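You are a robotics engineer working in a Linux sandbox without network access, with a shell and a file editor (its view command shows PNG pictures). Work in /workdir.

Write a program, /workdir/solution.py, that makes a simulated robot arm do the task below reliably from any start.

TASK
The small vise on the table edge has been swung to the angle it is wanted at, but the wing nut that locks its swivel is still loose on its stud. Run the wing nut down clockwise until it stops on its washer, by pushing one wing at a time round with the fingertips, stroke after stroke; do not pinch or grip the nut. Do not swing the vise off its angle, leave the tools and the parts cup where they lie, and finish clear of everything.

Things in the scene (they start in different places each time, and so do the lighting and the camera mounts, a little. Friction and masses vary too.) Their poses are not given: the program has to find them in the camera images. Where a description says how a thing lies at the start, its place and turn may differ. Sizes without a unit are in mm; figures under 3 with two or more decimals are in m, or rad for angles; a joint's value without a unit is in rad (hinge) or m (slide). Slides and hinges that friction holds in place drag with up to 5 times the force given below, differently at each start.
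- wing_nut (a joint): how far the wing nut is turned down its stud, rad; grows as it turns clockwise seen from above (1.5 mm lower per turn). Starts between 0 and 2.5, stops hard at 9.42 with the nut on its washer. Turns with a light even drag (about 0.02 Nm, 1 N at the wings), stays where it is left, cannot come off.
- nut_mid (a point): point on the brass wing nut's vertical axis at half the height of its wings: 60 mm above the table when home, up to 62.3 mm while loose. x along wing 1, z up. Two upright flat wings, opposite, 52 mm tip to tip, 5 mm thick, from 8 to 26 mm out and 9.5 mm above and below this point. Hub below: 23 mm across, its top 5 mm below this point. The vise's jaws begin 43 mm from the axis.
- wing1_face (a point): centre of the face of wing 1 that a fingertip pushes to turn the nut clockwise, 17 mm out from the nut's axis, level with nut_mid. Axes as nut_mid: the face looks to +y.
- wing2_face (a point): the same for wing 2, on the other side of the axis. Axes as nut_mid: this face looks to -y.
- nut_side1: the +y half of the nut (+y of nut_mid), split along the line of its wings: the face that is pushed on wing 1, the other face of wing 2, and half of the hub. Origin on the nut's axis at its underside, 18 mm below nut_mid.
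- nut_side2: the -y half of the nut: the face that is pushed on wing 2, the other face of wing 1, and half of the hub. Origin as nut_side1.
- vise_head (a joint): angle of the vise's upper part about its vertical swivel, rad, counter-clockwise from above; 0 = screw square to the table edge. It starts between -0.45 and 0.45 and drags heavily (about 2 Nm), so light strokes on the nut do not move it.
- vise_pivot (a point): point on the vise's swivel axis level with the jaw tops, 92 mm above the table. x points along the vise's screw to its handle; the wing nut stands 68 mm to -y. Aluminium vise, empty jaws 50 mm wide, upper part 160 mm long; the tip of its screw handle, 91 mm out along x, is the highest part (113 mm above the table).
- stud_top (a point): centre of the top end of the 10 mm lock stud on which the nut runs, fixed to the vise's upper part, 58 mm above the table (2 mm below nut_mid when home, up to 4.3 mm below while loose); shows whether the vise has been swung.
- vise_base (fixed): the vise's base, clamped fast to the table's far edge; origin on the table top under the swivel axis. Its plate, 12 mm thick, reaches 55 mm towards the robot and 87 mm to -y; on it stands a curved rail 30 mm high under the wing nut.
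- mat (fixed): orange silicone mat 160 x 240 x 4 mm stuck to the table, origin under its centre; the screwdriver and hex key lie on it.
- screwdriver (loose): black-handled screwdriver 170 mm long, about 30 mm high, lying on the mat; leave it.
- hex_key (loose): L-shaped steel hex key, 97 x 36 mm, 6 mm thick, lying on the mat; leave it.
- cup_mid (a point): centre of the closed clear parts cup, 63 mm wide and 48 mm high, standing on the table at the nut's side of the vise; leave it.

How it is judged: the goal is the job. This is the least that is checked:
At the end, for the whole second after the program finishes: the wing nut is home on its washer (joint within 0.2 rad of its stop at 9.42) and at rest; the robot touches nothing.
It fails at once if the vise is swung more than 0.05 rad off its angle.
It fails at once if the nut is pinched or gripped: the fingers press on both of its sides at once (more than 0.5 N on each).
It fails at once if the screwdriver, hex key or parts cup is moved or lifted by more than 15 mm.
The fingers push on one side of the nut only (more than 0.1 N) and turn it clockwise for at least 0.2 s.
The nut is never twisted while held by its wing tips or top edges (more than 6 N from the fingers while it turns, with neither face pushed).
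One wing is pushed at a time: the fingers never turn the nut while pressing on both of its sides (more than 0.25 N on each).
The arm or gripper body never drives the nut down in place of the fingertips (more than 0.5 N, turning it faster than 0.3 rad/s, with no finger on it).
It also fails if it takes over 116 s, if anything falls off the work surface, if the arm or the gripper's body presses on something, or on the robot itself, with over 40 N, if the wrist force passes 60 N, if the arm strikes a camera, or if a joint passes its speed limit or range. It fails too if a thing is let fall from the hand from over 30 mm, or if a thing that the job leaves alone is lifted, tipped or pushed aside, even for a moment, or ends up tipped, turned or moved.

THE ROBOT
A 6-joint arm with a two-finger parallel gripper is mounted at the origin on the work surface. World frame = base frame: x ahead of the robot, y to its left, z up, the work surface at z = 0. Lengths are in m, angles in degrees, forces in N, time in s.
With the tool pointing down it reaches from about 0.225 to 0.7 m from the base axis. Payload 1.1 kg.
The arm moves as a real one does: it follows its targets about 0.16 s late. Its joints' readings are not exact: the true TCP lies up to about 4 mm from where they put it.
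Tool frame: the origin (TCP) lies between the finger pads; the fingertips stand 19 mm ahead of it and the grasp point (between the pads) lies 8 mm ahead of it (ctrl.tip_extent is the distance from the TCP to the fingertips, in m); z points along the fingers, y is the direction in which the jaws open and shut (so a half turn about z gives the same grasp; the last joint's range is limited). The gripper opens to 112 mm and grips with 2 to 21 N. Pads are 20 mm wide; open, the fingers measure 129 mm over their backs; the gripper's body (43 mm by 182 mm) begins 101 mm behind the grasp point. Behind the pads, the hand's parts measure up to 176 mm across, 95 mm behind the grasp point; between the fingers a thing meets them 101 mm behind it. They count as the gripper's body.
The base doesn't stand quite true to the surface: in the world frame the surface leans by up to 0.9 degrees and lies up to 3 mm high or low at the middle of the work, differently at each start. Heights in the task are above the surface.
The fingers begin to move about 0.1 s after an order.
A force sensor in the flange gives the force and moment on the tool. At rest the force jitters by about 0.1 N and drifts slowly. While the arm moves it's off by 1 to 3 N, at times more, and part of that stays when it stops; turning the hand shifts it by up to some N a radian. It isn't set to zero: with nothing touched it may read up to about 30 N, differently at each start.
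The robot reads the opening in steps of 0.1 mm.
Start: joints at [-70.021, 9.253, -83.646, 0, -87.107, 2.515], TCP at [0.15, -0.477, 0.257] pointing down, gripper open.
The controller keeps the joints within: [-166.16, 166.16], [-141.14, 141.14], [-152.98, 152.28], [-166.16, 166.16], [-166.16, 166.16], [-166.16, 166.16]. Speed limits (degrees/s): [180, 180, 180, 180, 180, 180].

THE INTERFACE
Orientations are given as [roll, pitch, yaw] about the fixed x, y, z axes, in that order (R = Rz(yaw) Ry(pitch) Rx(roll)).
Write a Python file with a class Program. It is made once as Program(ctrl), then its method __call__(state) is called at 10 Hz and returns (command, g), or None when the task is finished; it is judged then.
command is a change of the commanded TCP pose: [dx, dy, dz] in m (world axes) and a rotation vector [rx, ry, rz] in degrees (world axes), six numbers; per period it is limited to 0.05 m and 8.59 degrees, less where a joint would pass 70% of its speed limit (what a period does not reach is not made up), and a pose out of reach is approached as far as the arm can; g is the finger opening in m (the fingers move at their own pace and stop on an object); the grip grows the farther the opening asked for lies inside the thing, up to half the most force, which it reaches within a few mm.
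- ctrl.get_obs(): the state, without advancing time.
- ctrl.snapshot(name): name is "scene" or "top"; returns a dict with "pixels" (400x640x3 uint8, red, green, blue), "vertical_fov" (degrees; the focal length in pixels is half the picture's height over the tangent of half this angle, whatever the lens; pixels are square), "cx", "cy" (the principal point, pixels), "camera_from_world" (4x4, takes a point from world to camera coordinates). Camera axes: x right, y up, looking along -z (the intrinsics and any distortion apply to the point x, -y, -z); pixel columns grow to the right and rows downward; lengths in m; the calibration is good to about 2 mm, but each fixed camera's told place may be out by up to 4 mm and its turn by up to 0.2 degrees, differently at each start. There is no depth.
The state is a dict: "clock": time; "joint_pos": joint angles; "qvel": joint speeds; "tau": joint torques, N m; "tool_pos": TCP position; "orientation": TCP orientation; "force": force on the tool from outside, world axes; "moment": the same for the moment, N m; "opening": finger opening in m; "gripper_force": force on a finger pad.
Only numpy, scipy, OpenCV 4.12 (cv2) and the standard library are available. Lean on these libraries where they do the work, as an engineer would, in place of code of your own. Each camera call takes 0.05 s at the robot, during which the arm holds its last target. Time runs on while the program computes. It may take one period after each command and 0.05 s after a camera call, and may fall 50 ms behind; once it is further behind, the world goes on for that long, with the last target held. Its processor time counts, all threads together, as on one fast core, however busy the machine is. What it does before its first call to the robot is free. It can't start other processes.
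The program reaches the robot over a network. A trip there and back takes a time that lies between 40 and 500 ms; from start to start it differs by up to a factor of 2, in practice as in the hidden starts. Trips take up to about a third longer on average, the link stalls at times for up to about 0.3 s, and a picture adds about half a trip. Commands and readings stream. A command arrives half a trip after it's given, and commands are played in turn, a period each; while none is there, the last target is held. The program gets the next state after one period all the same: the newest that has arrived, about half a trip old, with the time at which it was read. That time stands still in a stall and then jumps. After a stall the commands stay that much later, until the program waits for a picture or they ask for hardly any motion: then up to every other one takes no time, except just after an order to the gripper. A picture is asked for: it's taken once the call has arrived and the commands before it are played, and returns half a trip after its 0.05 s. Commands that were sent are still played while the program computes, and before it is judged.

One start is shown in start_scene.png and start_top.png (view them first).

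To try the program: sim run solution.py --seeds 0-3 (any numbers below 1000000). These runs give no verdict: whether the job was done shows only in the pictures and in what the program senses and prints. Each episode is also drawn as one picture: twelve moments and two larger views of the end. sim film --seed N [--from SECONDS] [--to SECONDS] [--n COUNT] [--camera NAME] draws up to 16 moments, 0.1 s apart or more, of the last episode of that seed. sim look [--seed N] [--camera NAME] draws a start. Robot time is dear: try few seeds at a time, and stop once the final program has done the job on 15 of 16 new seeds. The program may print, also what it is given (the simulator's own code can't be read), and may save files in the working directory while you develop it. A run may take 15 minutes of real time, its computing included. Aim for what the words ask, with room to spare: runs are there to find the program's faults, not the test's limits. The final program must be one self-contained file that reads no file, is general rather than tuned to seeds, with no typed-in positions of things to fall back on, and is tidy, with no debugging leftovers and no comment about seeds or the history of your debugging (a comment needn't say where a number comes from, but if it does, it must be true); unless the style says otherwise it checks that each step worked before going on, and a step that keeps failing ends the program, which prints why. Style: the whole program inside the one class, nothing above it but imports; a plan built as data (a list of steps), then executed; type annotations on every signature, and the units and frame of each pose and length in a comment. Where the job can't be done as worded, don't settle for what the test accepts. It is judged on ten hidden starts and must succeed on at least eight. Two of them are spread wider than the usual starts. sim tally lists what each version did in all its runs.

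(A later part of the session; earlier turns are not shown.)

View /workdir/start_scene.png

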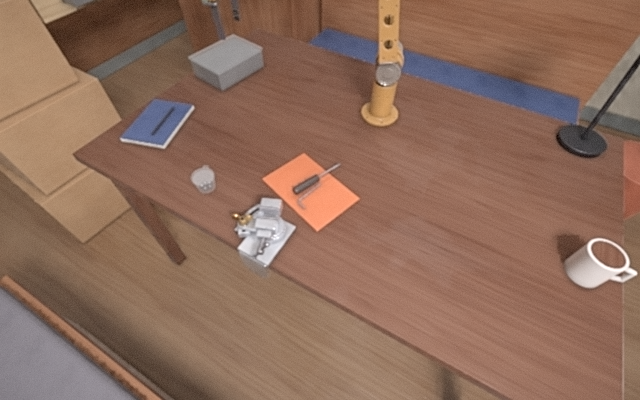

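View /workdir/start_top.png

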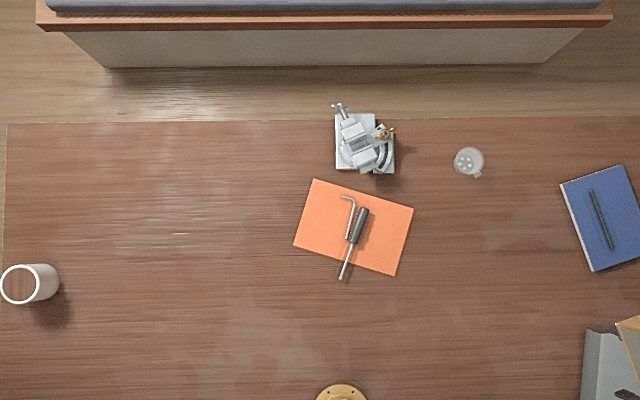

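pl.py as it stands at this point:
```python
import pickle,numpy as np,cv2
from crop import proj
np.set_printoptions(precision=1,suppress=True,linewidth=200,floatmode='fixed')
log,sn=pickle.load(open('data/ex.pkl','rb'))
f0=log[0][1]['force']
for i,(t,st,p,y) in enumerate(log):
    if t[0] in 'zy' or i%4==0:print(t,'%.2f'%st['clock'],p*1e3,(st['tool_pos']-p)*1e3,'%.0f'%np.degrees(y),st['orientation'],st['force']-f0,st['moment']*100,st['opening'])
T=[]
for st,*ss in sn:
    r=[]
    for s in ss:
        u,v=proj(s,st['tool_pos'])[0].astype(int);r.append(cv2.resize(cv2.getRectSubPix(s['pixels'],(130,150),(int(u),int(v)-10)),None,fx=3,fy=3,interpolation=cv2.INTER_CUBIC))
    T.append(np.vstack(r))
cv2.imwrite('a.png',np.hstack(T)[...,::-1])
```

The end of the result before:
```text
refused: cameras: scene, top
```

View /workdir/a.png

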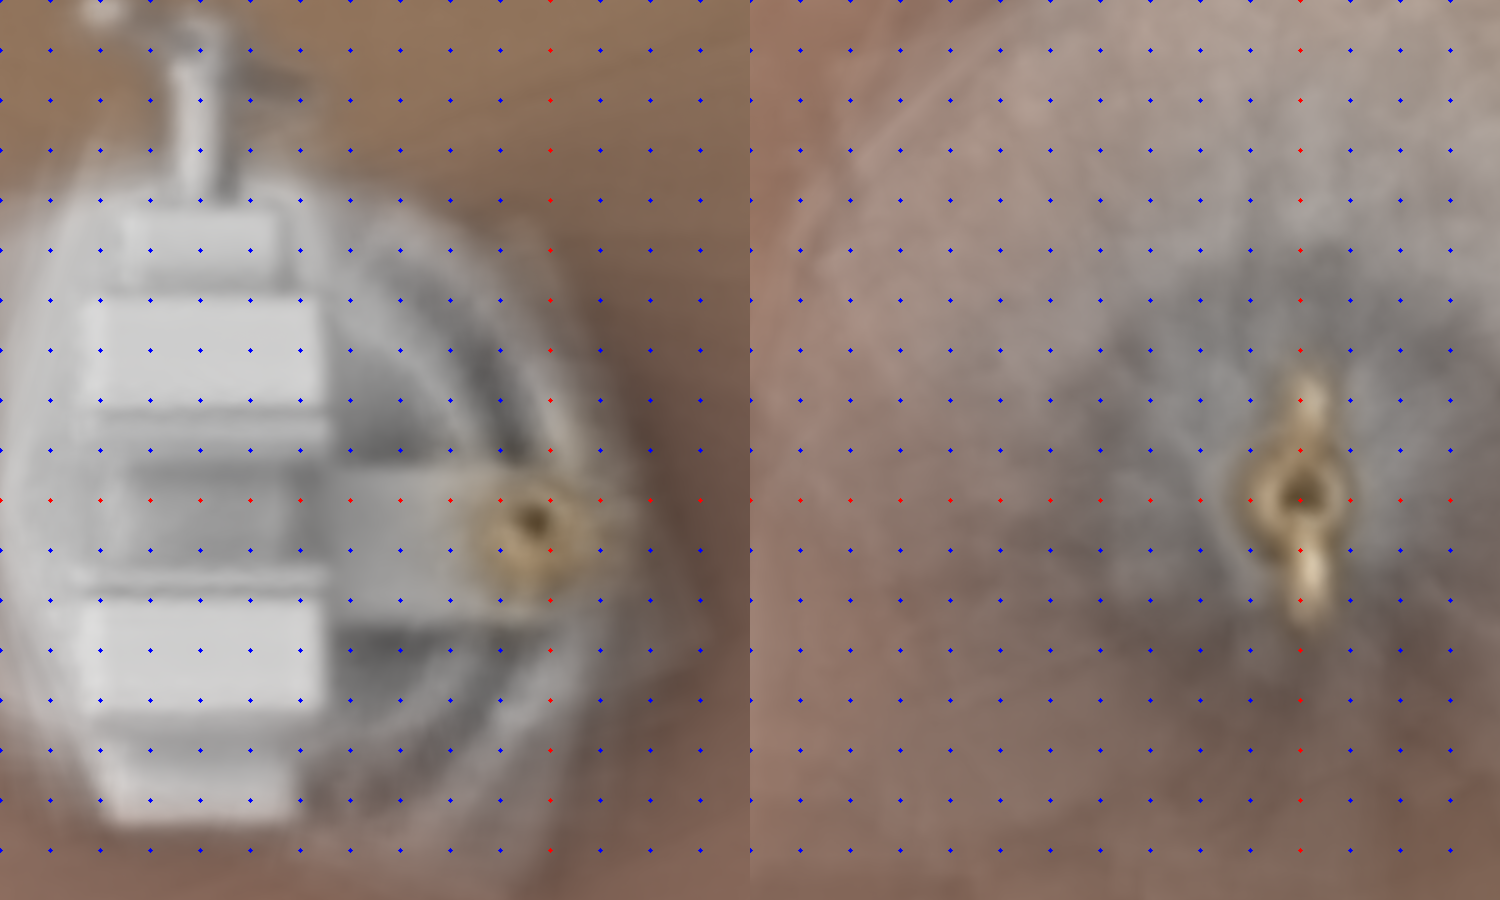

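```bash
cd /workdir; cat > solution.py <<'E'
from collections import deque
from typing import Any, Callable, Generator, Optional

import cv2
import numpy as np
from numpy.typing import ArrayLike
from scipy import optimize, special
from scipy.spatial.transform import Rotation


class Program:
    """Runs the vise's wing nut home, pushing one wing at a time with the shut fingertips.

    The top camera finds the nut and the vise, three light touches on a jaw take out the camera's
    and the arm's errors, and half-turn strokes on the side away from the jaws run the nut down.

    Lengths are in m, angles in rad, forces in N and times in s.
    World frame: the robot's base frame.
    Vise frame: origin on the table under the nut's axis, x along the screw to its handle,
    y towards the jaws, z up.
    A pose is [x, y, z, yaw] of the fingertips with the tool pointing down; it is in the world
    frame unless it is said to be in the vise frame.
    A bearing is the direction of a wing, clockwise from the vise's x axis.
    Methods that move the arm are generators of robot commands; they fail by RuntimeError.
    """

    # Nut (m, vise frame).
    WING_REACH = 0.026
    WING_HALF_THICKNESS = 0.0025
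    HUB_RADIUS = 0.0115
    BRASS_HEIGHT = 0.059        # mean height of the brass that shows from above
    HOME = 3 * np.pi            # rad, the nut's turn at its stop: wings along the screw
    MID_START = 1.25            # rad, middle of the range of turns in which the nut starts

    # The jaw nearer the robot (m, vise frame).
    JAW_TOP = 0.092             # z
    JAW_SIDE = 0.043            # y of the face towards the nut
    JAW_BACK = -0.042           # x of the face towards the robot
    JAW_SPOT = (-0.029, 0.062)  # x, y at which its faces are touched
    TOUCH_DEPTH = 0.006         # fingertips below the jaw top when touching an upright face
    TOUCH_RANGE = 0.013         # a face is sought this far on either side of its expected place

    # Shut fingertips (m, tool frame).
    TIP_HALF_WIDTH = 0.010      # along x
    TIP_HALF_THICKNESS = 0.008  # along y

    # Strokes (m, vise frame).
    PUSH_RADIUS = 0.019         # middle of the fingertips, along the wing from the nut's axis
    PUSH_HEIGHT = 0.061         # fingertips above the hub and the stud, below the wings' tops
    TRAVEL_HEIGHT = 0.105       # fingertips above the nut and the jaws
    WING_GAP = 0.007            # left between fingers and wing when going down or up
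    STOP_RANGE = 0.014          # the stop is sought this far beyond its expected place
    FEEL_ANGLE = 0.25           # rad, the last of the way home that is made slowly

    # World frame.
    LOOK_OFFSET = (-0.03, -0.10, 0.13)  # m, from the vise frame's origin: out of the top view
    PARK_HEIGHT = 0.16          # m, fingertips
    WRIST_RANGE = 2.65          # rad, most yaw either way from the direction the arm points in

    PERIOD = 0.1                # s
    FAST, SLOW, FEEL = 0.25, 0.06, 0.0045  # m/s
    YAW_RATE = 1.35             # rad/s
    STROKE_RATE = 0.7           # rad/s
    RAMP_PERIODS = 5

    TOUCH_FORCE = 1.5           # N, rise that means a jaw is touched
    STOP_FORCE = 3.0            # N, rise over the nut's drag that means it has stopped
    JAM_FORCE = 14.0            # N, change at which a push is broken off
    HOME_TOLERANCE = 0.15       # rad, between the wings as seen and the screw
    ATTEMPTS = 3
    LAST_START = 98.0           # s, a step begun later would overrun the time allowed

    def __init__(self, ctrl: Any) -> None:
        self.ctrl = ctrl
        self.state: dict = {}
        self.recent: deque = deque(maxlen=5)  # the latest distinct states
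        self.fresh = False          # whether the state is newer than the one before it
        self.target = np.zeros(4)   # commanded pose (m, rad, world)
        self.origin = np.zeros(3)   # vise frame's origin as the arm measures it (m, world)
        self.nut_seen = np.zeros(2)  # x, y of the nut's axis as the camera sees it (m, world)
        self.vise_yaw = 0.0         # direction of the vise's x axis (rad, world)
        self.turn = 0.0             # how far the nut is run down (rad, clockwise)
        self.seated = False
        self.commands = self.execute(self.build_plan())

    def __call__(self, state: dict) -> Optional[tuple[list[float], float]]:
        self.fresh = not self.recent or state["clock"] > self.recent[-1]["clock"]
        if self.fresh:
            self.recent.append(state)
        self.state = state
        return next(self.commands, None)

    # ---------------------------------------------------------------- plan

    def build_plan(self) -> list[tuple[str, Callable[..., Generator], tuple]]:
        """The job as a list of (name, action, arguments)."""
        # Fingertip places at which the jaw's faces are expected (m, vise frame).
        x, y = self.JAW_SPOT
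        z = self.JAW_TOP - self.TOUCH_DEPTH
        top = (x, y, self.JAW_TOP)
        back = (self.JAW_BACK - self.TIP_HALF_THICKNESS, y, z)
        side = (x, self.JAW_SIDE - self.TIP_HALF_WIDTH, z)
        return [
            ("find the nut and the vise", self.survey, ()),
            ("bring the hand over", self.approach, ()),
            ("touch the jaw's top", self.touch_jaw, (top, (0, 0, -1))),
            ("touch the jaw's back", self.touch_jaw, (back, (1, 0, 0))),
            ("touch the jaw's side", self.touch_jaw, (side, (0, 1, 0))),
            ("first stroke", self.advance_nut, (0.0, np.pi + 0.6)),
            ("second stroke", self.advance_nut, (np.pi, np.pi + 0.35)),
            ("stroke to the stop", self.seat_nut, ()),
            ("withdraw", self.withdraw, ()),
        ]

    def execute(self, plan: list[tuple[str, Callable[..., Generator], tuple]]) -> Generator:
        """Runs the steps in turn; one that keeps failing ends the program."""
        self.target = self.measured_pose()
        for name, action, arguments in plan:
            fault = yield from self.attempt(name, action, arguments)
            if fault:
                print(f"Gave up at '{name}': {fault}.")
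                return
        print("The wing nut is home: its stop was felt and its wings lie along the screw.")

    def attempt(self, name: str, action: Callable[..., Generator], arguments: tuple) -> Generator:
        """Tries a step, lifting clear after each failure. Returns the fault, or None."""
        fault = None
        for _ in range(self.ATTEMPTS):
            if self.state["clock"] > self.LAST_START and not self.seated:
                return "no time is left"
            try:
                yield from action(*arguments)
                return None
            except RuntimeError as error:
                fault = str(error)
            print(f"'{name}' failed: {fault}.")
            yield from self.rise(self.TRAVEL_HEIGHT)
        return fault

    # ---------------------------------------------------------------- steps

    def survey(self) -> Generator:
        """Sets the vise frame and the nut's turn from the top camera."""
        yield self.command(self.target)
        shot = self.ctrl.snapshot("top")
        self.nut_seen, wing_yaw = self.fit_nut(shot, self.search_nut(shot))
        self.vise_yaw = self.fit_vise_yaw(shot)
        self.origin = np.append(self.nut_seen, 0.0)
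        self.turn = self.nearest_turn(wing_yaw, self.MID_START)

    def approach(self) -> Generator:
        """Goes above the jaw, fingers shut, and matches the commanded pose to the settled arm."""
        yield from self.move(self.from_vise([*self.JAW_SPOT, self.PARK_HEIGHT, np.pi / 2]), self.FAST)
        yield from self.settle(0.012)
        for _ in range(5):
            yield self.command(self.target)
        self.target = self.measured_pose()
        if self.state["opening"] > 0.003:
            raise RuntimeError("the fingers did not shut")

    def touch_jaw(self, place: ArrayLike, direction: ArrayLike) -> Generator:
        """Feels along `direction` for a face expected at `place` (m, both in the vise frame)
        and shifts the vise frame to where it is found."""
        expected = self.from_vise([*place, np.pi / 2])
        inward = np.append(self.turned(direction, self.vise_yaw), 0.0)
        start, end = expected - self.TOUCH_RANGE * inward, expected + self.TOUCH_RANGE * inward
        yield from self.land(start)
        path = np.linspace(start, end, int(2 * self.TOUCH_RANGE / (self.FEEL * self.PERIOD)))
        contact = yield from self.feel(path, inward[:3], self.TOUCH_FORCE)
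        if contact is None:
            yield from self.move(start, self.SLOW)
            raise RuntimeError("the jaw is not where the camera put it")
        yield from self.move(contact - 0.005 * inward, self.SLOW)
        self.origin += inward[:3] * ((contact - expected) @ inward)
        yield from self.rise(self.TRAVEL_HEIGHT)

    def advance_nut(self, base_turn: float, end_bearing: float) -> Generator:
        """Pushes round to `end_bearing` the wing whose bearing is 0 at the turn `base_turn` (rad)."""
        yield from self.sweep(self.turn - base_turn, end_bearing)
        yield from self.leave_wing()
        yield from self.look(base_turn + end_bearing - 1.0)
        if self.turn < base_turn + np.pi - 0.2:
            raise RuntimeError(f"the nut was left behind at {self.turn:.2f} rad")

    def seat_nut(self) -> Generator:
        """Makes the last stroke, which ends by feel. It ends pushing almost straight at the
        vise's swivel, so the force against the stop has little leverage to swing the vise."""
        bearing = self.turn - self.HOME + np.pi
        slow_from = max(bearing, np.pi - self.FEEL_ANGLE)
        yield from self.sweep(bearing, slow_from)
        step = self.FEEL * self.PERIOD  # m
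        path = [self.push_pose(b) for b in np.arange(slow_from, np.pi, step / self.PUSH_RADIUS)]
        path += [self.push_pose(np.pi, -past) for past in np.arange(0, self.STOP_RANGE, step)]
        contact = yield from self.feel(path, self.turned((0, 1, 0), self.vise_yaw), self.STOP_FORCE)
        yield from self.leave_wing()
        yield from self.look(self.HOME - 0.7)
        if self.turn > self.HOME + self.HOME_TOLERANCE and contact is None:
            self.turn -= np.pi
            raise RuntimeError("the nut has another half turn to go")
        if contact is None:
            raise RuntimeError("no stop was felt")
        if abs(self.turn - self.HOME) > self.HOME_TOLERANCE:
            raise RuntimeError(f"the nut stopped at {self.turn:.2f} rad, not at home")
        self.seated = True

    def withdraw(self) -> Generator:
        """Comes to rest above everything."""
        yield from self.rise(self.PARK_HEIGHT)
        yield from self.settle(0.005)

    # ---------------------------------------------------------------- strokes

    def push_pose(self, bearing: float, gap: float = 0.0) -> np.ndarray:
        """Pose (world) with the fingers' edges square to a wing at `bearing`, `gap` m behind it."""
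        behind = self.WING_HALF_THICKNESS + self.TIP_HALF_WIDTH + gap
        place = self.turned((self.PUSH_RADIUS, behind, self.PUSH_HEIGHT), -bearing)
        return self.from_vise([*place, np.pi / 2 - bearing])

    def sweep(self, start: float, end: float) -> Generator:
        """Goes down behind the wing at bearing `start` and pushes it round to bearing `end`."""
        yield from self.land(self.push_pose(start, self.WING_GAP))
        unloaded = self.mean_force()
        step = self.STROKE_RATE * self.PERIOD  # rad
        path = [self.push_pose(start, g) for g in np.arange(self.WING_GAP, 0, -step * self.PUSH_RADIUS)]
        path += [self.push_pose(b) for b in np.arange(start, end, step)]
        for pose in path:
            if np.linalg.norm(self.state["force"] - unloaded) > self.JAM_FORCE:
                yield from self.move(self.measured_pose(), self.SLOW)
                yield from self.leave_wing()
                yield from self.look(self.turn + (end - start) / 2)
                raise RuntimeError("the fingers met more than the nut's drag")
            yield self.command(pose)

    def leave_wing(self) -> Generator:
        """Backs straight off the wing (the tool's x axis points away from it), then lifts."""
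        away = np.append(self.turned((1, 0, 0), self.target[3]), 0.0)
        yield from self.move(self.target + 1.5 * self.WING_GAP * away, self.SLOW / 3)
        yield from self.rise(self.TRAVEL_HEIGHT)

    def look(self, near_turn: float) -> Generator:
        """Stands aside and reads the nut's turn, within a quarter turn of `near_turn` (rad)."""
        yield from self.move(np.append(self.origin + self.LOOK_OFFSET, np.pi / 2), self.FAST)
        _, wing_yaw = self.fit_nut(self.ctrl.snapshot("top"), self.nut_seen)
        self.turn = self.nearest_turn(wing_yaw, near_turn)

    def nearest_turn(self, wing_yaw: float, near_turn: float) -> float:
        """The nut's turn nearest `near_turn` that lays its wings along `wing_yaw` (rad, world)."""
        turn = self.vise_yaw - wing_yaw
        return turn + np.pi * round((near_turn - turn) / np.pi)

    # ---------------------------------------------------------------- motion

    @staticmethod
    def turned(vectors: ArrayLike, yaw: float) -> np.ndarray:
        """`vectors` turned counter-clockwise about z by `yaw` rad."""
        return np.asarray(vectors) @ Rotation.from_euler("z", yaw).as_matrix().T

    def from_vise(self, pose: ArrayLike) -> np.ndarray:
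        """World pose of a pose in the vise frame (m, rad), its yaw kept within the wrist's range."""
        place = self.origin + self.turned(pose[:3], self.vise_yaw)
        heading = np.arctan2(place[1], place[0])
        yaw = np.clip(self.vise_yaw + pose[3], heading - self.WRIST_RANGE, heading + self.WRIST_RANGE)
        return np.append(place, yaw)

    def measured_pose(self) -> np.ndarray:
        """The pose that the arm reports (m, rad, world)."""
        tips = np.asarray(self.state["tool_pos"]) - (0.0, 0.0, self.ctrl.tip_extent)
        return np.append(tips, np.radians(self.state["orientation"][2]))

    def mean_force(self) -> np.ndarray:
        """Mean of the latest force readings (N, world axes)."""
        return np.mean([state["force"] for state in self.recent], axis=0)

    def command(self, pose: np.ndarray) -> tuple[list[float], float]:
        """The robot command that makes `pose` (m, rad, world) the target, with the fingers shut."""
        change = pose - self.target
        self.target = np.array(pose)
        return [*change[:3], 0.0, 0.0, np.degrees(change[3])], 0.0

    def move(self, goal: np.ndarray, speed: float) -> Generator:
        """Straight move to `goal` (m, rad, world) at up to `speed` m/s, ramped at both ends."""
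        start, change = self.target, goal - self.target
        duration = max(np.linalg.norm(change[:3]) / speed, abs(change[3]) / self.YAW_RATE)
        pace = np.convolve(np.ones(int(duration / self.PERIOD) + 1), np.ones(self.RAMP_PERIODS))
        for share in np.cumsum(pace) / pace.sum():
            yield self.command(start + share * change)

    def rise(self, height: float) -> Generator:
        """Lifts the fingertips straight up to `height` (m, vise frame) if they are below it."""
        lift = self.origin[2] + height - self.target[2]
        if lift > 0:
            yield from self.move(self.target + (0.0, 0.0, lift, 0.0), self.SLOW)

    def land(self, pose: np.ndarray) -> Generator:
        """Crosses at travel height, comes straight down to `pose` (m, rad, world) and rests there."""
        above = np.array([pose[0], pose[1], self.origin[2] + self.TRAVEL_HEIGHT, pose[3]])
        yield from self.move(above, self.FAST / 2)
        yield from self.move(pose, self.SLOW)
        yield from self.settle(0.0015)

    def settle(self, tolerance: float) -> Generator:
        """Waits until the arm is at rest within `tolerance` m of its target."""
        for _ in range(40):
            near = np.linalg.norm((self.measured_pose() - self.target)[:3]) < tolerance
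            if near and np.linalg.norm(self.velocity()) < 0.004:
                return
            yield self.command(self.target)
        raise RuntimeError("the arm did not reach its target")

    def velocity(self) -> np.ndarray:
        """Velocity of the tool over the last three readings (m/s, world)."""
        old, new = self.recent[-3], self.recent[-1]
        return np.subtract(new["tool_pos"], old["tool_pos"]) / (new["clock"] - old["clock"])

    def feel(self, path: ArrayLike, direction: np.ndarray, force: float) -> Generator:
        """Follows `path` (world poses) until the tool is held up and the force against `direction`
        (world) has risen by `force` N. Returns the pose at which it stopped, or None."""
        before = self.mean_force()
        for pose in path:
            yield self.command(pose)
            while not self.fresh:
                yield self.command(self.target)
            rise = (before - self.state["force"]) @ direction
            held_up = self.velocity() @ direction < self.FEEL / 2
            if (rise > force and held_up) or rise > self.JAM_FORCE:
                return self.measured_pose()
        return None

    # ---------------------------------------------------------------- vision

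    @staticmethod
    def grid(xs: np.ndarray, ys: np.ndarray, z: float) -> np.ndarray:
        """Level grid of points (m), x down its rows and y along them."""
        return np.stack(np.broadcast_arrays(xs[:, None], ys[None, :], z), axis=-1)

    @staticmethod
    def sample(shot: dict, image: np.ndarray, points: np.ndarray) -> np.ndarray:
        """Values of `image`, made from `shot`, at a grid of points (m, world)."""
        matrix = np.asarray(shot["camera_from_world"])
        x, y, z = np.moveaxis(points @ matrix[:3, :3].T + matrix[:3, 3], -1, 0)
        focal = image.shape[0] / 2 / np.tan(np.radians(shot["vertical_fov"]) / 2)  # pixels
        columns, rows = shot["cx"] - focal * x / z, shot["cy"] + focal * y / z
        return cv2.remap(image, columns.astype(np.float32), rows.astype(np.float32), cv2.INTER_LINEAR)

    @staticmethod
    def brass_image(shot: dict) -> np.ndarray:
        """How yellow each pixel is: 0 on the grey vise and the reddish table, up to 1 on brass."""
        red, green, blue = cv2.split(shot["pixels"].astype(np.float32))
        return np.clip(4 * (green - blue - 0.5 * (red - green)) / (green + 40), 0, 1)

    def nut_outline(self, points: np.ndarray, wing_yaw: float) -> np.ndarray:
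        """The nut's blurred outline, 1 inside, at `points` (m from its axis, world axes)."""
        along, across, _ = np.abs(np.moveaxis(self.turned(points, -wing_yaw), -1, 0))
        # The camera also sees a little of the wings' faces, so they look thicker than they are.
        off_wings = np.maximum(along - self.WING_REACH, across - self.WING_HALF_THICKNESS - 0.001)
        off_hub = np.hypot(along, across) - self.HUB_RADIUS
        return special.expit(-np.minimum(off_wings, off_hub) / 0.0012)

    def search_nut(self, shot: dict) -> np.ndarray:
        """Rough x, y (m, world) of the most nut-like brass within reach that has grey beside it."""
        cell = 0.002  # m
        points = self.grid(np.arange(0.2, 0.75, cell), np.arange(-0.45, 0.45, cell), self.BRASS_HEIGHT)
        brass = self.sample(shot, self.brass_image(shot), points)
        grey = cv2.inRange(cv2.cvtColor(shot["pixels"], cv2.COLOR_RGB2HSV), (0, 0, 70), (180, 40, 255))
        beside_vise = cv2.blur(self.sample(shot, grey, points + (0, self.JAW_SIDE, 0)), (41, 41)) > 100
        span = np.arange(-17, 18) * cell
        score = np.zeros_like(brass)
        for yaw in np.linspace(0, np.pi, 12, endpoint=False):
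            outline = self.nut_outline(self.grid(span, span, 0.0), yaw)
            score = np.maximum(score, cv2.filter2D(brass, -1, outline - outline.mean()))
        return points.reshape(-1, 3)[np.argmax(score * beside_vise), :2]

    def fit_nut(self, shot: dict, rough: np.ndarray) -> tuple[np.ndarray, float]:
        """x, y of the nut's axis (m, world) near `rough`, and its wings' yaw (rad, world)."""
        span = np.linspace(-0.034, 0.034, 69)
        window = self.grid(span, span, 0.0)
        brass = self.sample(shot, self.brass_image(shot), window + (*rough, self.BRASS_HEIGHT))

        def misfit(guess: np.ndarray) -> np.ndarray:
            x, y, yaw, gain = guess
            return (gain * self.nut_outline(window - (x, y, 0.0), yaw) - brass).ravel()

        guesses = [np.array([0.0, 0.0, yaw, 0.5]) for yaw in np.linspace(0, np.pi, 12, endpoint=False)]
        best = guesses[np.argmin([np.sum(misfit(guess) ** 2) for guess in guesses])]
        fit = optimize.least_squares(misfit, best, x_scale=[0.001, 0.001, 0.05, 0.1], max_nfev=30)
        explained = 1 - 2 * fit.cost / max(np.sum(brass ** 2), 1e-6)
        if explained < 0.4 or fit.x[3] < 0.1 or np.linalg.norm(fit.x[:2]) > 0.006:
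            raise RuntimeError("the top camera does not show the wing nut")
        return rough + fit.x[:2], float(fit.x[2])

    def fit_vise_yaw(self, shot: dict) -> float:
        """Direction of the screw (rad, world): the one along which the jaws' edges are sharpest."""
        grey = cv2.cvtColor(shot["pixels"], cv2.COLOR_RGB2GRAY).astype(np.float32)
        # The strip over both jaws (m, vise frame).
        strip = self.grid(np.arange(-0.06, 0.06, 0.001),
                          self.JAW_SIDE + np.arange(0.003, 0.048, 0.002), self.JAW_TOP)
        yaws = np.arange(-0.8, 0.8, 0.01)
        sharpness = []
        for yaw in yaws:
            profile = self.sample(shot, grey, self.turned(strip, yaw) + (*self.nut_seen, 0.0)).mean(axis=1)
            sharpness.append(np.sum(np.diff(profile) ** 2))
        if max(sharpness) < 2 * np.median(sharpness):
            raise RuntimeError("the top camera does not show the vise's jaws beside the nut")
        return float(yaws[np.argmax(sharpness)])
E
cat > tail.py <<'E'


import pickle
Base=Program
class Program(Base):
    def __init__(s,c):
        s.log=[];s.shots=[];s.tag='';super().__init__(c)
    def __call__(s,st):
        r=super().__call__(st);s.log.append((s.tag,st,s.target.copy()))
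        if r is None:
            n='/workdir/data/r_%.5f.pkl'%abs(s.shots[0]['camera_from_world'][0][3]);print(n)
            pickle.dump((s.log,s.shots,s.origin,s.vise_yaw,s.nut_seen),open(n,'wb'))
        return r
    def attempt(s,n,a,g):
        s.tag=n;r=yield from super().attempt(n,a,g)
        if 'stroke' in n or 'side' in n:print('%5.1f %s off %s yaw %.2f turn %.2f'%(s.state['clock'],n,np.round((s.origin-[*s.nut_seen,0])*1e3,1),s.vise_yaw,s.turn))
        return r
    def fit_nut(s,shot,r):
        s.shots.append(shot);o=super().fit_nut(shot,r)
        if len(s.shots)>3:print('   moved',np.round((o[0]-r)*1e3,1),'vise %.2f'%s.fit_vise_yaw(shot))
        return o
    def feel(s,p,d,f):
        t=s.tag;s.tag+='*';r=yield from super().feel(p,d,f);s.tag=t
        if 'stop' in t and r is not None:print('   stop at',np.round(s.turned(r[:3]-s.origin,-s.vise_yaw)*1e3,1))
        return r
E
cat > pl.py <<'E'
import pickle,numpy as np,sys
from solution import Program as P
np.set_printoptions(precision=1,suppress=True,linewidth=200,floatmode='fixed')
log,sh,o,a,ns=pickle.load(open(sys.argv[1],'rb'));f0=None
for i,(t,st,p) in enumerate(log):
    m=P.turned(st['tool_pos']-[0,0,.019]-o,-a)*1e3;y=np.radians(st['orientation'][2])
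    if 'stroke' not in t or m[2]>75:f0=st['force'];m0=P.turned(st['moment'],-y);continue
    if i%3==0 or 'stop' in t and m[0]<-10:print(t[-6:],'%.1f'%st['clock'],P.turned(p[:3]-o,-a)*1e3,m,'b %.2f'%(a+np.pi/2-y),P.turned(m,a+np.pi/2-y)[:2],'F',P.turned(st['force']-f0,-y),'M',(P.turned(st['moment'],-y)-m0)/.205)
E
cat solution.py tail.py > dev.py; sim run dev.py --seeds 2; python3 pl.py data/r_0.01469.pkl
```

```text
seed 2: ran (72.22 s, 0.12 s of it while the program computed)
  peaks (forces smoothed over 0.04 s; joint_speed as a share of its limit): {'wrist_N': 9.77, 'joint_speed': 0.45}
  printed:
     25.9 touch the jaw's side off [-6.6  1.3 -2.3] yaw 0.09 turn 1.81
     38.3 first stroke off [-6.6  1.3 -2.3] yaw 0.09 turn 3.41
     52.8 second stroke off [-6.6  1.3 -2.3] yaw 0.09 turn 6.39
       stop at [-19.3 -12.1  61.3]
       moved [-2.   0.5] vise 0.10
     68.5 stroke to the stop off [-6.6  1.3 -2.3] yaw 0.09 turn 9.50
    The wing nut is home: its stop was felt and its wings lie along the screw.
    /workdir/data/r_0.01469.pkl
seed 2 drawn, picture: /workdir/pics/film_6_2.png
1 run
stroke 29.0 [ 14.4 -23.1  61.0] [ 14.0 -23.4  72.0] b 1.81 [19.3 19.2] F [ 0.1 -0.5 -0.0] M [ 0.0  0.0 -0.0]
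stroke 29.3 [ 14.4 -23.1  61.0] [ 14.2 -23.4  62.4] b 1.81 [19.3 19.4] F [ 0.2 -0.3 -0.1] M [ 0.0 -0.0  0.0]
stroke 29.6 [ 14.4 -23.1  61.0] [ 14.4 -23.5  61.2] b 1.81 [19.3 19.6] F [-0.3 -0.5  0.7] M [ 0.0  0.0 -0.0]
stroke 29.9 [ 10.5 -22.2  61.0] [ 14.4 -23.4  61.1] b 1.81 [19.3 19.6] F [-0.3 -0.4  0.3] M [-0.0 -0.0 -0.1]
stroke 30.2 [  7.6 -21.4  61.0] [ 14.2 -23.4  60.4] b 1.81 [19.3 19.4] F [-0.3 -0.1  0.7] M [-0.0  0.0 -0.1]
stroke 30.5 [  3.0 -22.5  61.0] [ 10.8 -22.6  59.3] b 1.81 [19.4 15.9] F [ 1.2 -0.4 -1.2] M [ 0.1 -1.0  0.1]
stroke 30.6 [ -1.8 -22.7  61.0] [  9.8 -22.5  59.6] b 1.81 [19.4 14.9] F [ 2.0 -0.9 -2.2] M [-0.4 -2.2 -0.0]
stroke 31.1 [ -6.5 -21.8  61.0] [  4.8 -22.5  60.8] b 1.95 [19.1 12.8] F [ 3.0 -0.5 -2.0] M [-0.1 -1.9 -0.0]
stroke 31.4 [-10.9 -20.0  61.0] [  0.9 -22.6  61.1] b 2.13 [18.7 12.8] F [ 3.0 -0.1 -1.2] M [ 0.3 -2.0  0.0]
stroke 31.7 [-14.8 -17.3  61.0] [ -3.4 -22.1  61.4] b 2.33 [18.4 12.8] F [ 3.1  0.8 -1.3] M [ 0.7 -1.8  0.1]
stroke 32.0 [-18.1 -13.8  61.0] [ -8.0 -21.1  61.9] b 2.55 [18.4 13.1] F [ 2.6  0.9 -0.8] M [ 1.0 -1.5  0.0]
stroke 32.3 [-20.6  -9.7  61.0] [-12.6 -20.0  62.3] b 2.76 [19.1 13.9] F [2.8 0.9 0.2] M [ 0.8 -0.9  0.2]
stroke 32.6 [-22.1  -5.2  61.0] [-17.4 -19.9  62.2] b 2.97 [20.5 16.7] F [ 3.4 -0.0  0.0] M [ 0.3 -0.8  0.2]
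stroke 32.9 [-22.7  -0.5  61.0] [-20.5 -16.8  62.1] b 3.16 [20.1 17.2] F [ 3.4 -0.2 -0.1] M [-0.0 -0.9  0.2]
stroke 33.2 [-23.9  -2.3  61.0] [-23.1 -13.0  62.1] b 3.35 [19.9 17.5] F [3.7 0.2 0.3] M [-0.1 -0.9  0.3]
stroke 33.5 [-26.5  -6.4  61.0] [-25.6  -7.3  62.2] b 3.60 [19.7 17.9] F [4.1 0.8 0.7] M [ 0.1 -0.9  0.3]
stroke 33.8 [-28.1  -9.1  61.0] [-26.2  -5.4  62.0] b 3.70 [19.4 18.4] F [4.1 0.1 1.8] M [-1.0 -1.3  0.4]
stroke 34.1 [-28.3  -9.4  64.3] [-26.0  -5.3  61.1] b 3.70 [19.2 18.3] F [3.5 1.0 0.9] M [-0.5 -0.6  0.3]
stroke 34.4 [-28.3  -9.4  77.5] [-26.7  -5.7  60.7] b 3.70 [19.6 18.9] F [ 2.5  0.5 -0.1] M [-0.1  0.1  0.3]
stroke 34.7 [-28.3  -9.4  94.0] [-28.8  -8.6  63.7] b 3.70 [19.8 22.6] F [ 2.4  0.7 -0.9] M [-0.0  0.1  0.3]
stroke 41.9 [23.5 13.8 61.0] [23.4 13.4 64.1] b 0.27 [19.0 19.1] F [0.1 0.6 0.4] M [-0.0 -0.1  0.0]
stroke 42.2 [23.5 13.8 61.0] [23.5 13.4 61.2] b 0.27 [19.1 19.1] F [-0.1  0.4  0.3] M [-0.0 -0.1 -0.0]
stroke 42.5 [22.8 11.2 61.0] [23.5 13.6 61.1] b 0.27 [19.1 19.3] F [0.0 0.3 0.5] M [-0.1  0.0  0.1]
stroke 42.8 [21.7  7.4 61.0] [23.5 13.6 61.0] b 0.27 [19.0 19.4] F [0.2 0.2 0.7] M [-0.0 -0.0 -0.0]
stroke 43.1 [22.4  4.0 61.0] [22.9 11.8 60.8] b 0.27 [19.0 17.4] F [0.2 0.8 0.2] M [-0.0 -0.0  0.0]
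stroke 43.4 [22.7 -0.8 61.0] [22.1  8.6 60.6] b 0.26 [19.1 14.0] F [ 1.2 -0.0  0.3] M [ 0.1 -1.1 -0.0]
stroke 43.7 [22.1 -5.5 61.0] [22.9  5.2 60.6] b 0.42 [18.8 14.0] F [ 3.1 -1.2  0.7] M [-1.7 -2.4  0.0]
stroke 44.0 [ 20.4 -10.0  61.0] [23.4  0.8 60.5] b 0.63 [18.4 14.5] F [ 2.9 -1.5 -0.3] M [-0.9 -3.0 -0.0]
stroke 44.2 [ 17.9 -14.0  61.0] [23.1 -2.1 60.5] b 0.76 [18.2 14.4] F [ 3.8 -0.5 -0.5] M [-0.8 -3.0  0.1]
stroke 44.6 [ 14.6 -17.5  61.0] [21.6 -7.1 60.3] b 1.00 [17.7 14.3] F [ 3.6  0.4 -0.8] M [ 0.6 -2.7 -0.1]
stroke 44.9 [ 10.6 -20.1  61.0] [ 20.4 -10.4  60.2] b 1.20 [17.1 15.2] F [3.2 1.9 1.5] M [ 2.2 -2.4 -0.2]
stroke 45.2 [  6.2 -21.9  61.0] [ 17.7 -13.8  60.1] b 1.42 [16.4 15.3] F [3.4 2.5 1.3] M [ 2.7 -2.4 -0.1]
stroke 45.5 [  1.5 -22.7  61.0] [ 14.2 -17.3  59.8] b 1.61 [16.7 14.9] F [ 4.1  1.7 -0.3] M [ 2.0 -2.3 -0.1]
stroke 45.8 [ -3.3 -22.5  61.0] [ 10.1 -19.9  59.6] b 1.81 [17.0 14.5] F [ 4.4  1.9 -0.2] M [ 1.8 -2.1 -0.0]
stroke 46.1 [ -7.9 -21.3  61.0] [  4.5 -22.0  59.6] b 2.05 [17.4 14.1] F [ 4.0  1.8 -0.5] M [ 1.7 -1.9  0.0]
stroke 46.4 [-12.2 -19.2  61.0] [  0.3 -22.6  59.6] b 2.23 [17.7 14.1] F [ 4.3  2.1 -0.4] M [ 1.6 -1.7  0.1]
stroke 46.7 [-15.9 -16.3  61.0] [ -5.3 -22.2  59.6] b 2.47 [18.0 14.1] F [ 4.3  1.9 -0.0] M [ 1.5 -1.4  0.0]
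stroke 47.0 [-18.9 -12.6  61.0] [-11.0 -21.2  59.3] b 2.69 [19.1 14.3] F [3.9 2.4 0.0] M [ 0.7 -0.8  0.2]
stroke 47.3 [-21.2  -8.4  61.0] [-16.3 -21.5  59.0] b 2.91 [20.8 17.2] F [ 3.5  1.9 -0.2] M [ 0.5 -0.4  0.3]
stroke 47.6 [-22.2  -5.7  61.0] [-19.4 -19.2  59.0] b 3.10 [20.3 18.3] F [4.0 1.8 0.3] M [ 0.3 -0.7  0.4]
stroke 47.9 [-23.3  -8.6  61.0] [-22.5 -15.5  59.0] b 3.30 [19.8 18.9] F [3.0 2.2 0.5] M [-0.1 -0.9  0.4]
stroke 48.2 [-25.0 -13.2  61.0] [-24.9 -11.4  59.0] b 3.49 [19.6 19.1] F [ 3.6  2.5 -0.1] M [ 0.1 -0.8  0.4]
stroke 48.5 [-25.7 -15.2  61.0] [-24.9  -9.6  59.5] b 3.49 [20.1 17.6] F [ 3.7  2.3 -1.0] M [-0.2 -0.9  0.4]
stroke 48.8 [-25.7 -15.2  67.6] [-23.7 -10.4  61.3] b 3.48 [18.9 17.7] F [ 2.2  2.2 -0.5] M [0.0 0.0 0.4]
stroke 49.1 [-25.7 -15.2  83.0] [-24.5 -13.3  61.5] b 3.48 [18.6 20.7] F [ 1.6  2.0 -0.5] M [0.1 0.0 0.4]
stroke 49.4 [-25.7 -15.2  98.4] [-26.5 -15.0  63.9] b 3.49 [19.8 23.1] F [ 2.4  2.3 -0.9] M [0.1 0.1 0.5]
e stop 56.3 [21.0 17.3 61.0] [21.3 17.0 70.0] b 0.11 [19.3 19.2] F [ 0.0 -0.3 -0.7] M [ 0.1 -0.0  0.1]
e stop 56.6 [21.0 17.3 61.0] [20.9 17.1 61.8] b 0.11 [19.0 19.3] F [ 0.7 -0.2 -0.5] M [0.1 0.0 0.1]
e stop 56.9 [20.8 16.0 61.0] [21.0 17.1 61.1] b 0.11 [19.0 19.3] F [ 0.3 -0.1 -0.7] M [ 0.1 -0.0  0.1]
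e stop 57.2 [20.4 12.0 61.0] [21.0 17.1 61.1] b 0.11 [19.0 19.3] F [ 0.1  0.1 -0.7] M [0.0 0.0 0.1]
e stop 57.5 [20.9  8.9 61.0] [20.8 16.5 60.8] b 0.11 [18.9 18.6] F [ 0.8  0.1 -0.7] M [0.1 0.1 0.1]
e stop 57.8 [22.3  4.4 61.0] [19.9 12.9 60.3] b 0.11 [18.4 14.9] F [ 0.8 -0.1 -0.3] M [ 0.1 -0.1  0.2]
e stop 58.1 [22.7 -0.4 61.0] [20.6  9.7 60.2] b 0.19 [18.4 13.5] F [ 2.0 -0.5 -0.8] M [-0.5 -1.3  0.2]
e stop 58.4 [22.2 -5.1 61.0] [22.1  6.0 60.1] b 0.39 [18.2 13.9] F [ 2.4 -0.5 -0.6] M [-0.2 -2.0  0.1]
e stop 58.7 [20.6 -9.6 61.0] [22.8  2.0 60.1] b 0.60 [17.8 14.5] F [ 3.2  0.2 -1.1] M [ 0.1 -2.5 -0.0]
e stop 59.0 [ 18.2 -13.7  61.0] [22.5 -2.8 60.0] b 0.83 [17.3 14.6] F [ 4.3  0.1 -1.5] M [ 0.5 -2.7 -0.0]
e stop 59.4 [ 14.9 -17.2  61.0] [21.3 -7.1 59.9] b 1.04 [16.8 14.8] F [ 4.1  1.6 -1.5] M [ 1.9 -2.5 -0.0]
e stop 59.6 [ 11.0 -19.9  61.0] [ 20.1 -10.7  59.7] b 1.25 [16.6 15.6] F [ 3.8  2.2 -0.3] M [ 2.4 -2.2 -0.1]
e stop 60.0 [  6.6 -21.8  61.0] [ 17.3 -14.4  59.6] b 1.46 [16.3 15.5] F [ 4.7  3.0 -0.5] M [ 2.6 -2.2 -0.1]
e stop 60.2 [  1.9 -22.7  61.0] [ 14.4 -17.3  59.6] b 1.63 [16.5 15.3] F [ 4.3  2.1 -1.3] M [ 2.1 -2.2 -0.1]
e stop 60.5 [ -2.8 -22.6  61.0] [  9.3 -20.4  59.7] b 1.87 [16.7 14.9] F [ 4.2  2.2 -1.3] M [ 1.9 -2.0 -0.0]
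e stop 60.8 [ -7.5 -21.5  61.0] [  4.7 -21.9  59.8] b 2.08 [16.9 14.7] F [ 4.2  2.5 -0.4] M [ 1.8 -1.8  0.1]
e stop 61.2 [-11.8 -19.4  61.0] [ -0.6 -22.5  59.9] b 2.30 [17.1 14.6] F [ 5.1  3.1 -1.4] M [ 1.8 -1.5  0.2]
 stop* 61.4 [-15.3 -16.8  61.0] [ -5.4 -22.1  59.9] b 2.50 [17.6 14.4] F [ 3.9  2.6 -0.7] M [ 1.2 -1.1  0.3]
 stop* 61.7 [-16.5 -15.7  61.0] [-10.6 -20.9  59.7] b 2.71 [18.3 14.7] F [ 3.1  2.4 -0.5] M [ 1.0 -0.7  0.3]
 stop* 61.8 [-16.8 -15.3  61.0] [-11.5 -20.8  59.7] b 2.75 [18.5 14.9] F [ 2.8  2.4 -0.9] M [ 0.8 -0.8  0.4]
 stop* 62.0 [-17.2 -14.9  61.0] [-14.1 -21.1  59.6] b 2.86 [19.5 16.3] F [ 3.2  2.2 -0.7] M [ 0.5 -0.4  0.3]
 stop* 62.0 [-17.5 -14.5  61.0] [-15.3 -21.3  59.3] b 2.89 [20.2 16.8] F [ 2.7  2.6 -0.9] M [ 0.2 -0.1  0.4]
 stop* 62.1 [-17.9 -14.1  61.0] [-16.0 -21.5  59.3] b 2.93 [20.1 17.6] F [ 3.0  3.5 -1.2] M [ 0.8 -0.6  0.4]
 stop* 62.2 [-18.2 -13.6  61.0] [-16.8 -20.5  59.4] b 2.95 [20.3 17.0] F [ 3.0  2.8 -1.7] M [ 0.3 -0.8  0.4]
 stop* 62.3 [-18.5 -13.2  61.0] [-17.3 -19.4  59.5] b 2.97 [20.5 16.1] F [ 3.3  2.0 -1.7] M [ 0.1 -0.9  0.5]
 stop* 62.4 [-18.8 -12.7  61.0] [-18.1 -17.7  59.7] b 2.99 [20.6 14.7] F [ 3.7  1.9 -2.2] M [-0.4 -1.1  0.5]
 stop* 62.5 [-19.0 -12.5  61.0] [-18.5 -16.4  60.2] b 3.01 [20.5 13.8] F [ 3.7  1.8 -1.9] M [-0.4 -1.2  0.5]
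 stop* 62.6 [-19.0 -12.0  61.0] [-18.9 -15.1  60.6] b 3.04 [20.3 13.1] F [ 3.7  1.0 -1.9] M [-0.4 -1.1  0.5]
 stop* 62.7 [-19.0 -11.6  61.0] [-19.2 -14.3  60.8] b 3.06 [20.3 12.8] F [ 3.8  1.8 -2.1] M [-0.3 -1.2  0.5]
 stop* 62.9 [-19.0 -11.2  61.0] [-19.5 -13.8  60.9] b 3.09 [20.2 12.8] F [ 3.5  1.6 -2.3] M [-0.7 -1.1  0.5]
 stop* 63.0 [-19.0 -10.7  61.0] [-19.4 -13.7  61.1] b 3.11 [19.9 13.0] F [ 3.1  1.7 -1.7] M [-0.7 -1.1  0.4]
 stop* 63.0 [-19.0 -10.3  61.0] [-19.5 -13.6  61.2] b 3.12 [19.7 13.2] F [ 3.1  1.8 -1.4] M [-0.9 -1.1  0.4]
 stop* 63.1 [-19.0  -9.8  61.0] [-19.6 -13.3  61.2] b 3.13 [19.7 13.2] F [ 3.4  1.2 -0.9] M [-1.1 -1.2  0.4]
 stop* 63.3 [-19.0  -9.4  61.0] [-19.4 -12.7  61.3] b 3.14 [19.4 12.7] F [ 3.5  1.0 -1.1] M [-1.2 -1.3  0.5]
 stop* 63.3 [-19.0  -8.9  61.0] [-19.3 -12.4  61.3] b 3.14 [19.3 12.4] F [ 3.7  1.1 -1.2] M [-1.3 -1.3  0.5]
 stop* 63.5 [-19.0  -8.5  61.0] [-19.3 -12.1  61.3] b 3.14 [19.3 12.1] F [ 4.4  1.0 -0.7] M [-1.6 -1.9  0.4]
e stop 63.5 [-19.0  -8.8  61.0] [-19.3 -12.1  61.3] b 3.14 [19.3 12.1] F [ 5.2  1.1 -0.8] M [-1.6 -2.4  0.5]
e stop 63.6 [-19.0  -9.5  61.0] [-19.3 -12.0  61.3] b 3.14 [19.3 12.1] F [ 5.8  1.0 -0.6] M [-1.7 -3.1  0.4]
e stop 63.8 [-19.0 -10.6  61.0] [-19.4 -11.9  61.3] b 3.15 [19.3 12.1] F [ 6.7  0.8 -0.7] M [-1.8 -3.9  0.5]
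e stop 63.8 [-19.0 -12.0  61.0] [-19.4 -11.9  61.3] b 3.15 [19.3 12.0] F [ 7.1  0.6 -0.6] M [-1.9 -4.6  0.4]
e stop 63.9 [-19.0 -13.7  61.0] [-19.4 -11.8  61.3] b 3.15 [19.3 12.0] F [ 7.7  0.6 -0.7] M [-1.9 -5.2  0.4]
e stop 64.0 [-19.0 -15.5  61.0] [-19.4 -11.8  61.3] b 3.15 [19.3 12.0] F [ 7.8  0.6 -0.8] M [-1.8 -5.4  0.4]
e stop 64.1 [-19.0 -16.9  61.0] [-19.4 -11.8  61.3] b 3.15 [19.3 12.0] F [ 7.9  0.4 -0.8] M [-1.9 -5.4  0.5]
e stop 64.2 [-19.0 -17.9  61.0] [-19.4 -11.8  61.3] b 3.15 [19.3 11.9] F [ 7.9  0.7 -0.8] M [-1.9 -5.4  0.4]
e stop 64.3 [-19.0 -18.6  61.0] [-19.4 -11.9  61.3] b 3.15 [19.3 12.0] F [ 7.2  0.6 -0.8] M [-1.6 -4.7  0.4]
e stop 64.5 [-19.0 -19.0  61.0] [-19.4 -12.0  61.3] b 3.14 [19.4 12.1] F [ 6.2  1.4 -0.8] M [-1.1 -3.6  0.4]
e stop 64.5 [-19.0 -19.0  62.1] [-19.4 -12.1  61.3] b 3.14 [19.4 12.2] F [ 4.9  2.0 -2.1] M [-0.4 -2.2  0.4]
e stop 64.7 [-19.0 -19.0  64.3] [-19.4 -12.3  61.2] b 3.14 [19.4 12.3] F [ 3.2  1.5 -1.4] M [-0.9 -1.0  0.5]
e stop 64.8 [-19.0 -19.0  67.6] [-18.0 -12.8  61.4] b 3.14 [18.1 12.7] F [ 2.6  2.1 -0.0] M [0.1 0.1 0.5]
e stop 64.8 [-19.0 -19.0  72.0] [-16.6 -13.1  61.7] b 3.14 [16.7 13.1] F [ 2.3  2.3 -0.6] M [0.2 0.2 0.4]
e stop 64.9 [-19.0 -19.0  77.5] [-16.1 -13.7  61.5] b 3.14 [16.2 13.6] F [ 2.2  2.0 -0.7] M [0.1 0.2 0.5]
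e stop 65.0 [-19.0 -19.0  83.0] [-17.5 -16.0  61.5] b 3.14 [17.5 16.0] F [ 1.9  2.1 -0.9] M [0.1 0.2 0.5]
e stop 65.1 [-19.0 -19.0  88.5] [-18.3 -17.5  62.2] b 3.14 [18.4 17.4] F [ 1.8  2.3 -1.2] M [0.1 0.1 0.4]
e stop 65.2 [-19.0 -19.0  94.0] [-19.0 -18.4  63.3] b 3.14 [19.0 18.4] F [ 1.4  2.2 -1.7] M [0.2 0.2 0.4]
e stop 65.3 [-19.0 -19.0  98.4] [-19.2 -18.8  65.2] b 3.14 [19.2 18.9] F [ 1.4  1.7 -1.5] M [0.2 0.1 0.5]
e stop 65.5 [-19.0 -19.0 101.7] [-19.1 -19.2  71.5] b 3.14 [19.1 19.3] F [ 2.8  2.2 -1.7] M [0.2 0.1 0.5]
```

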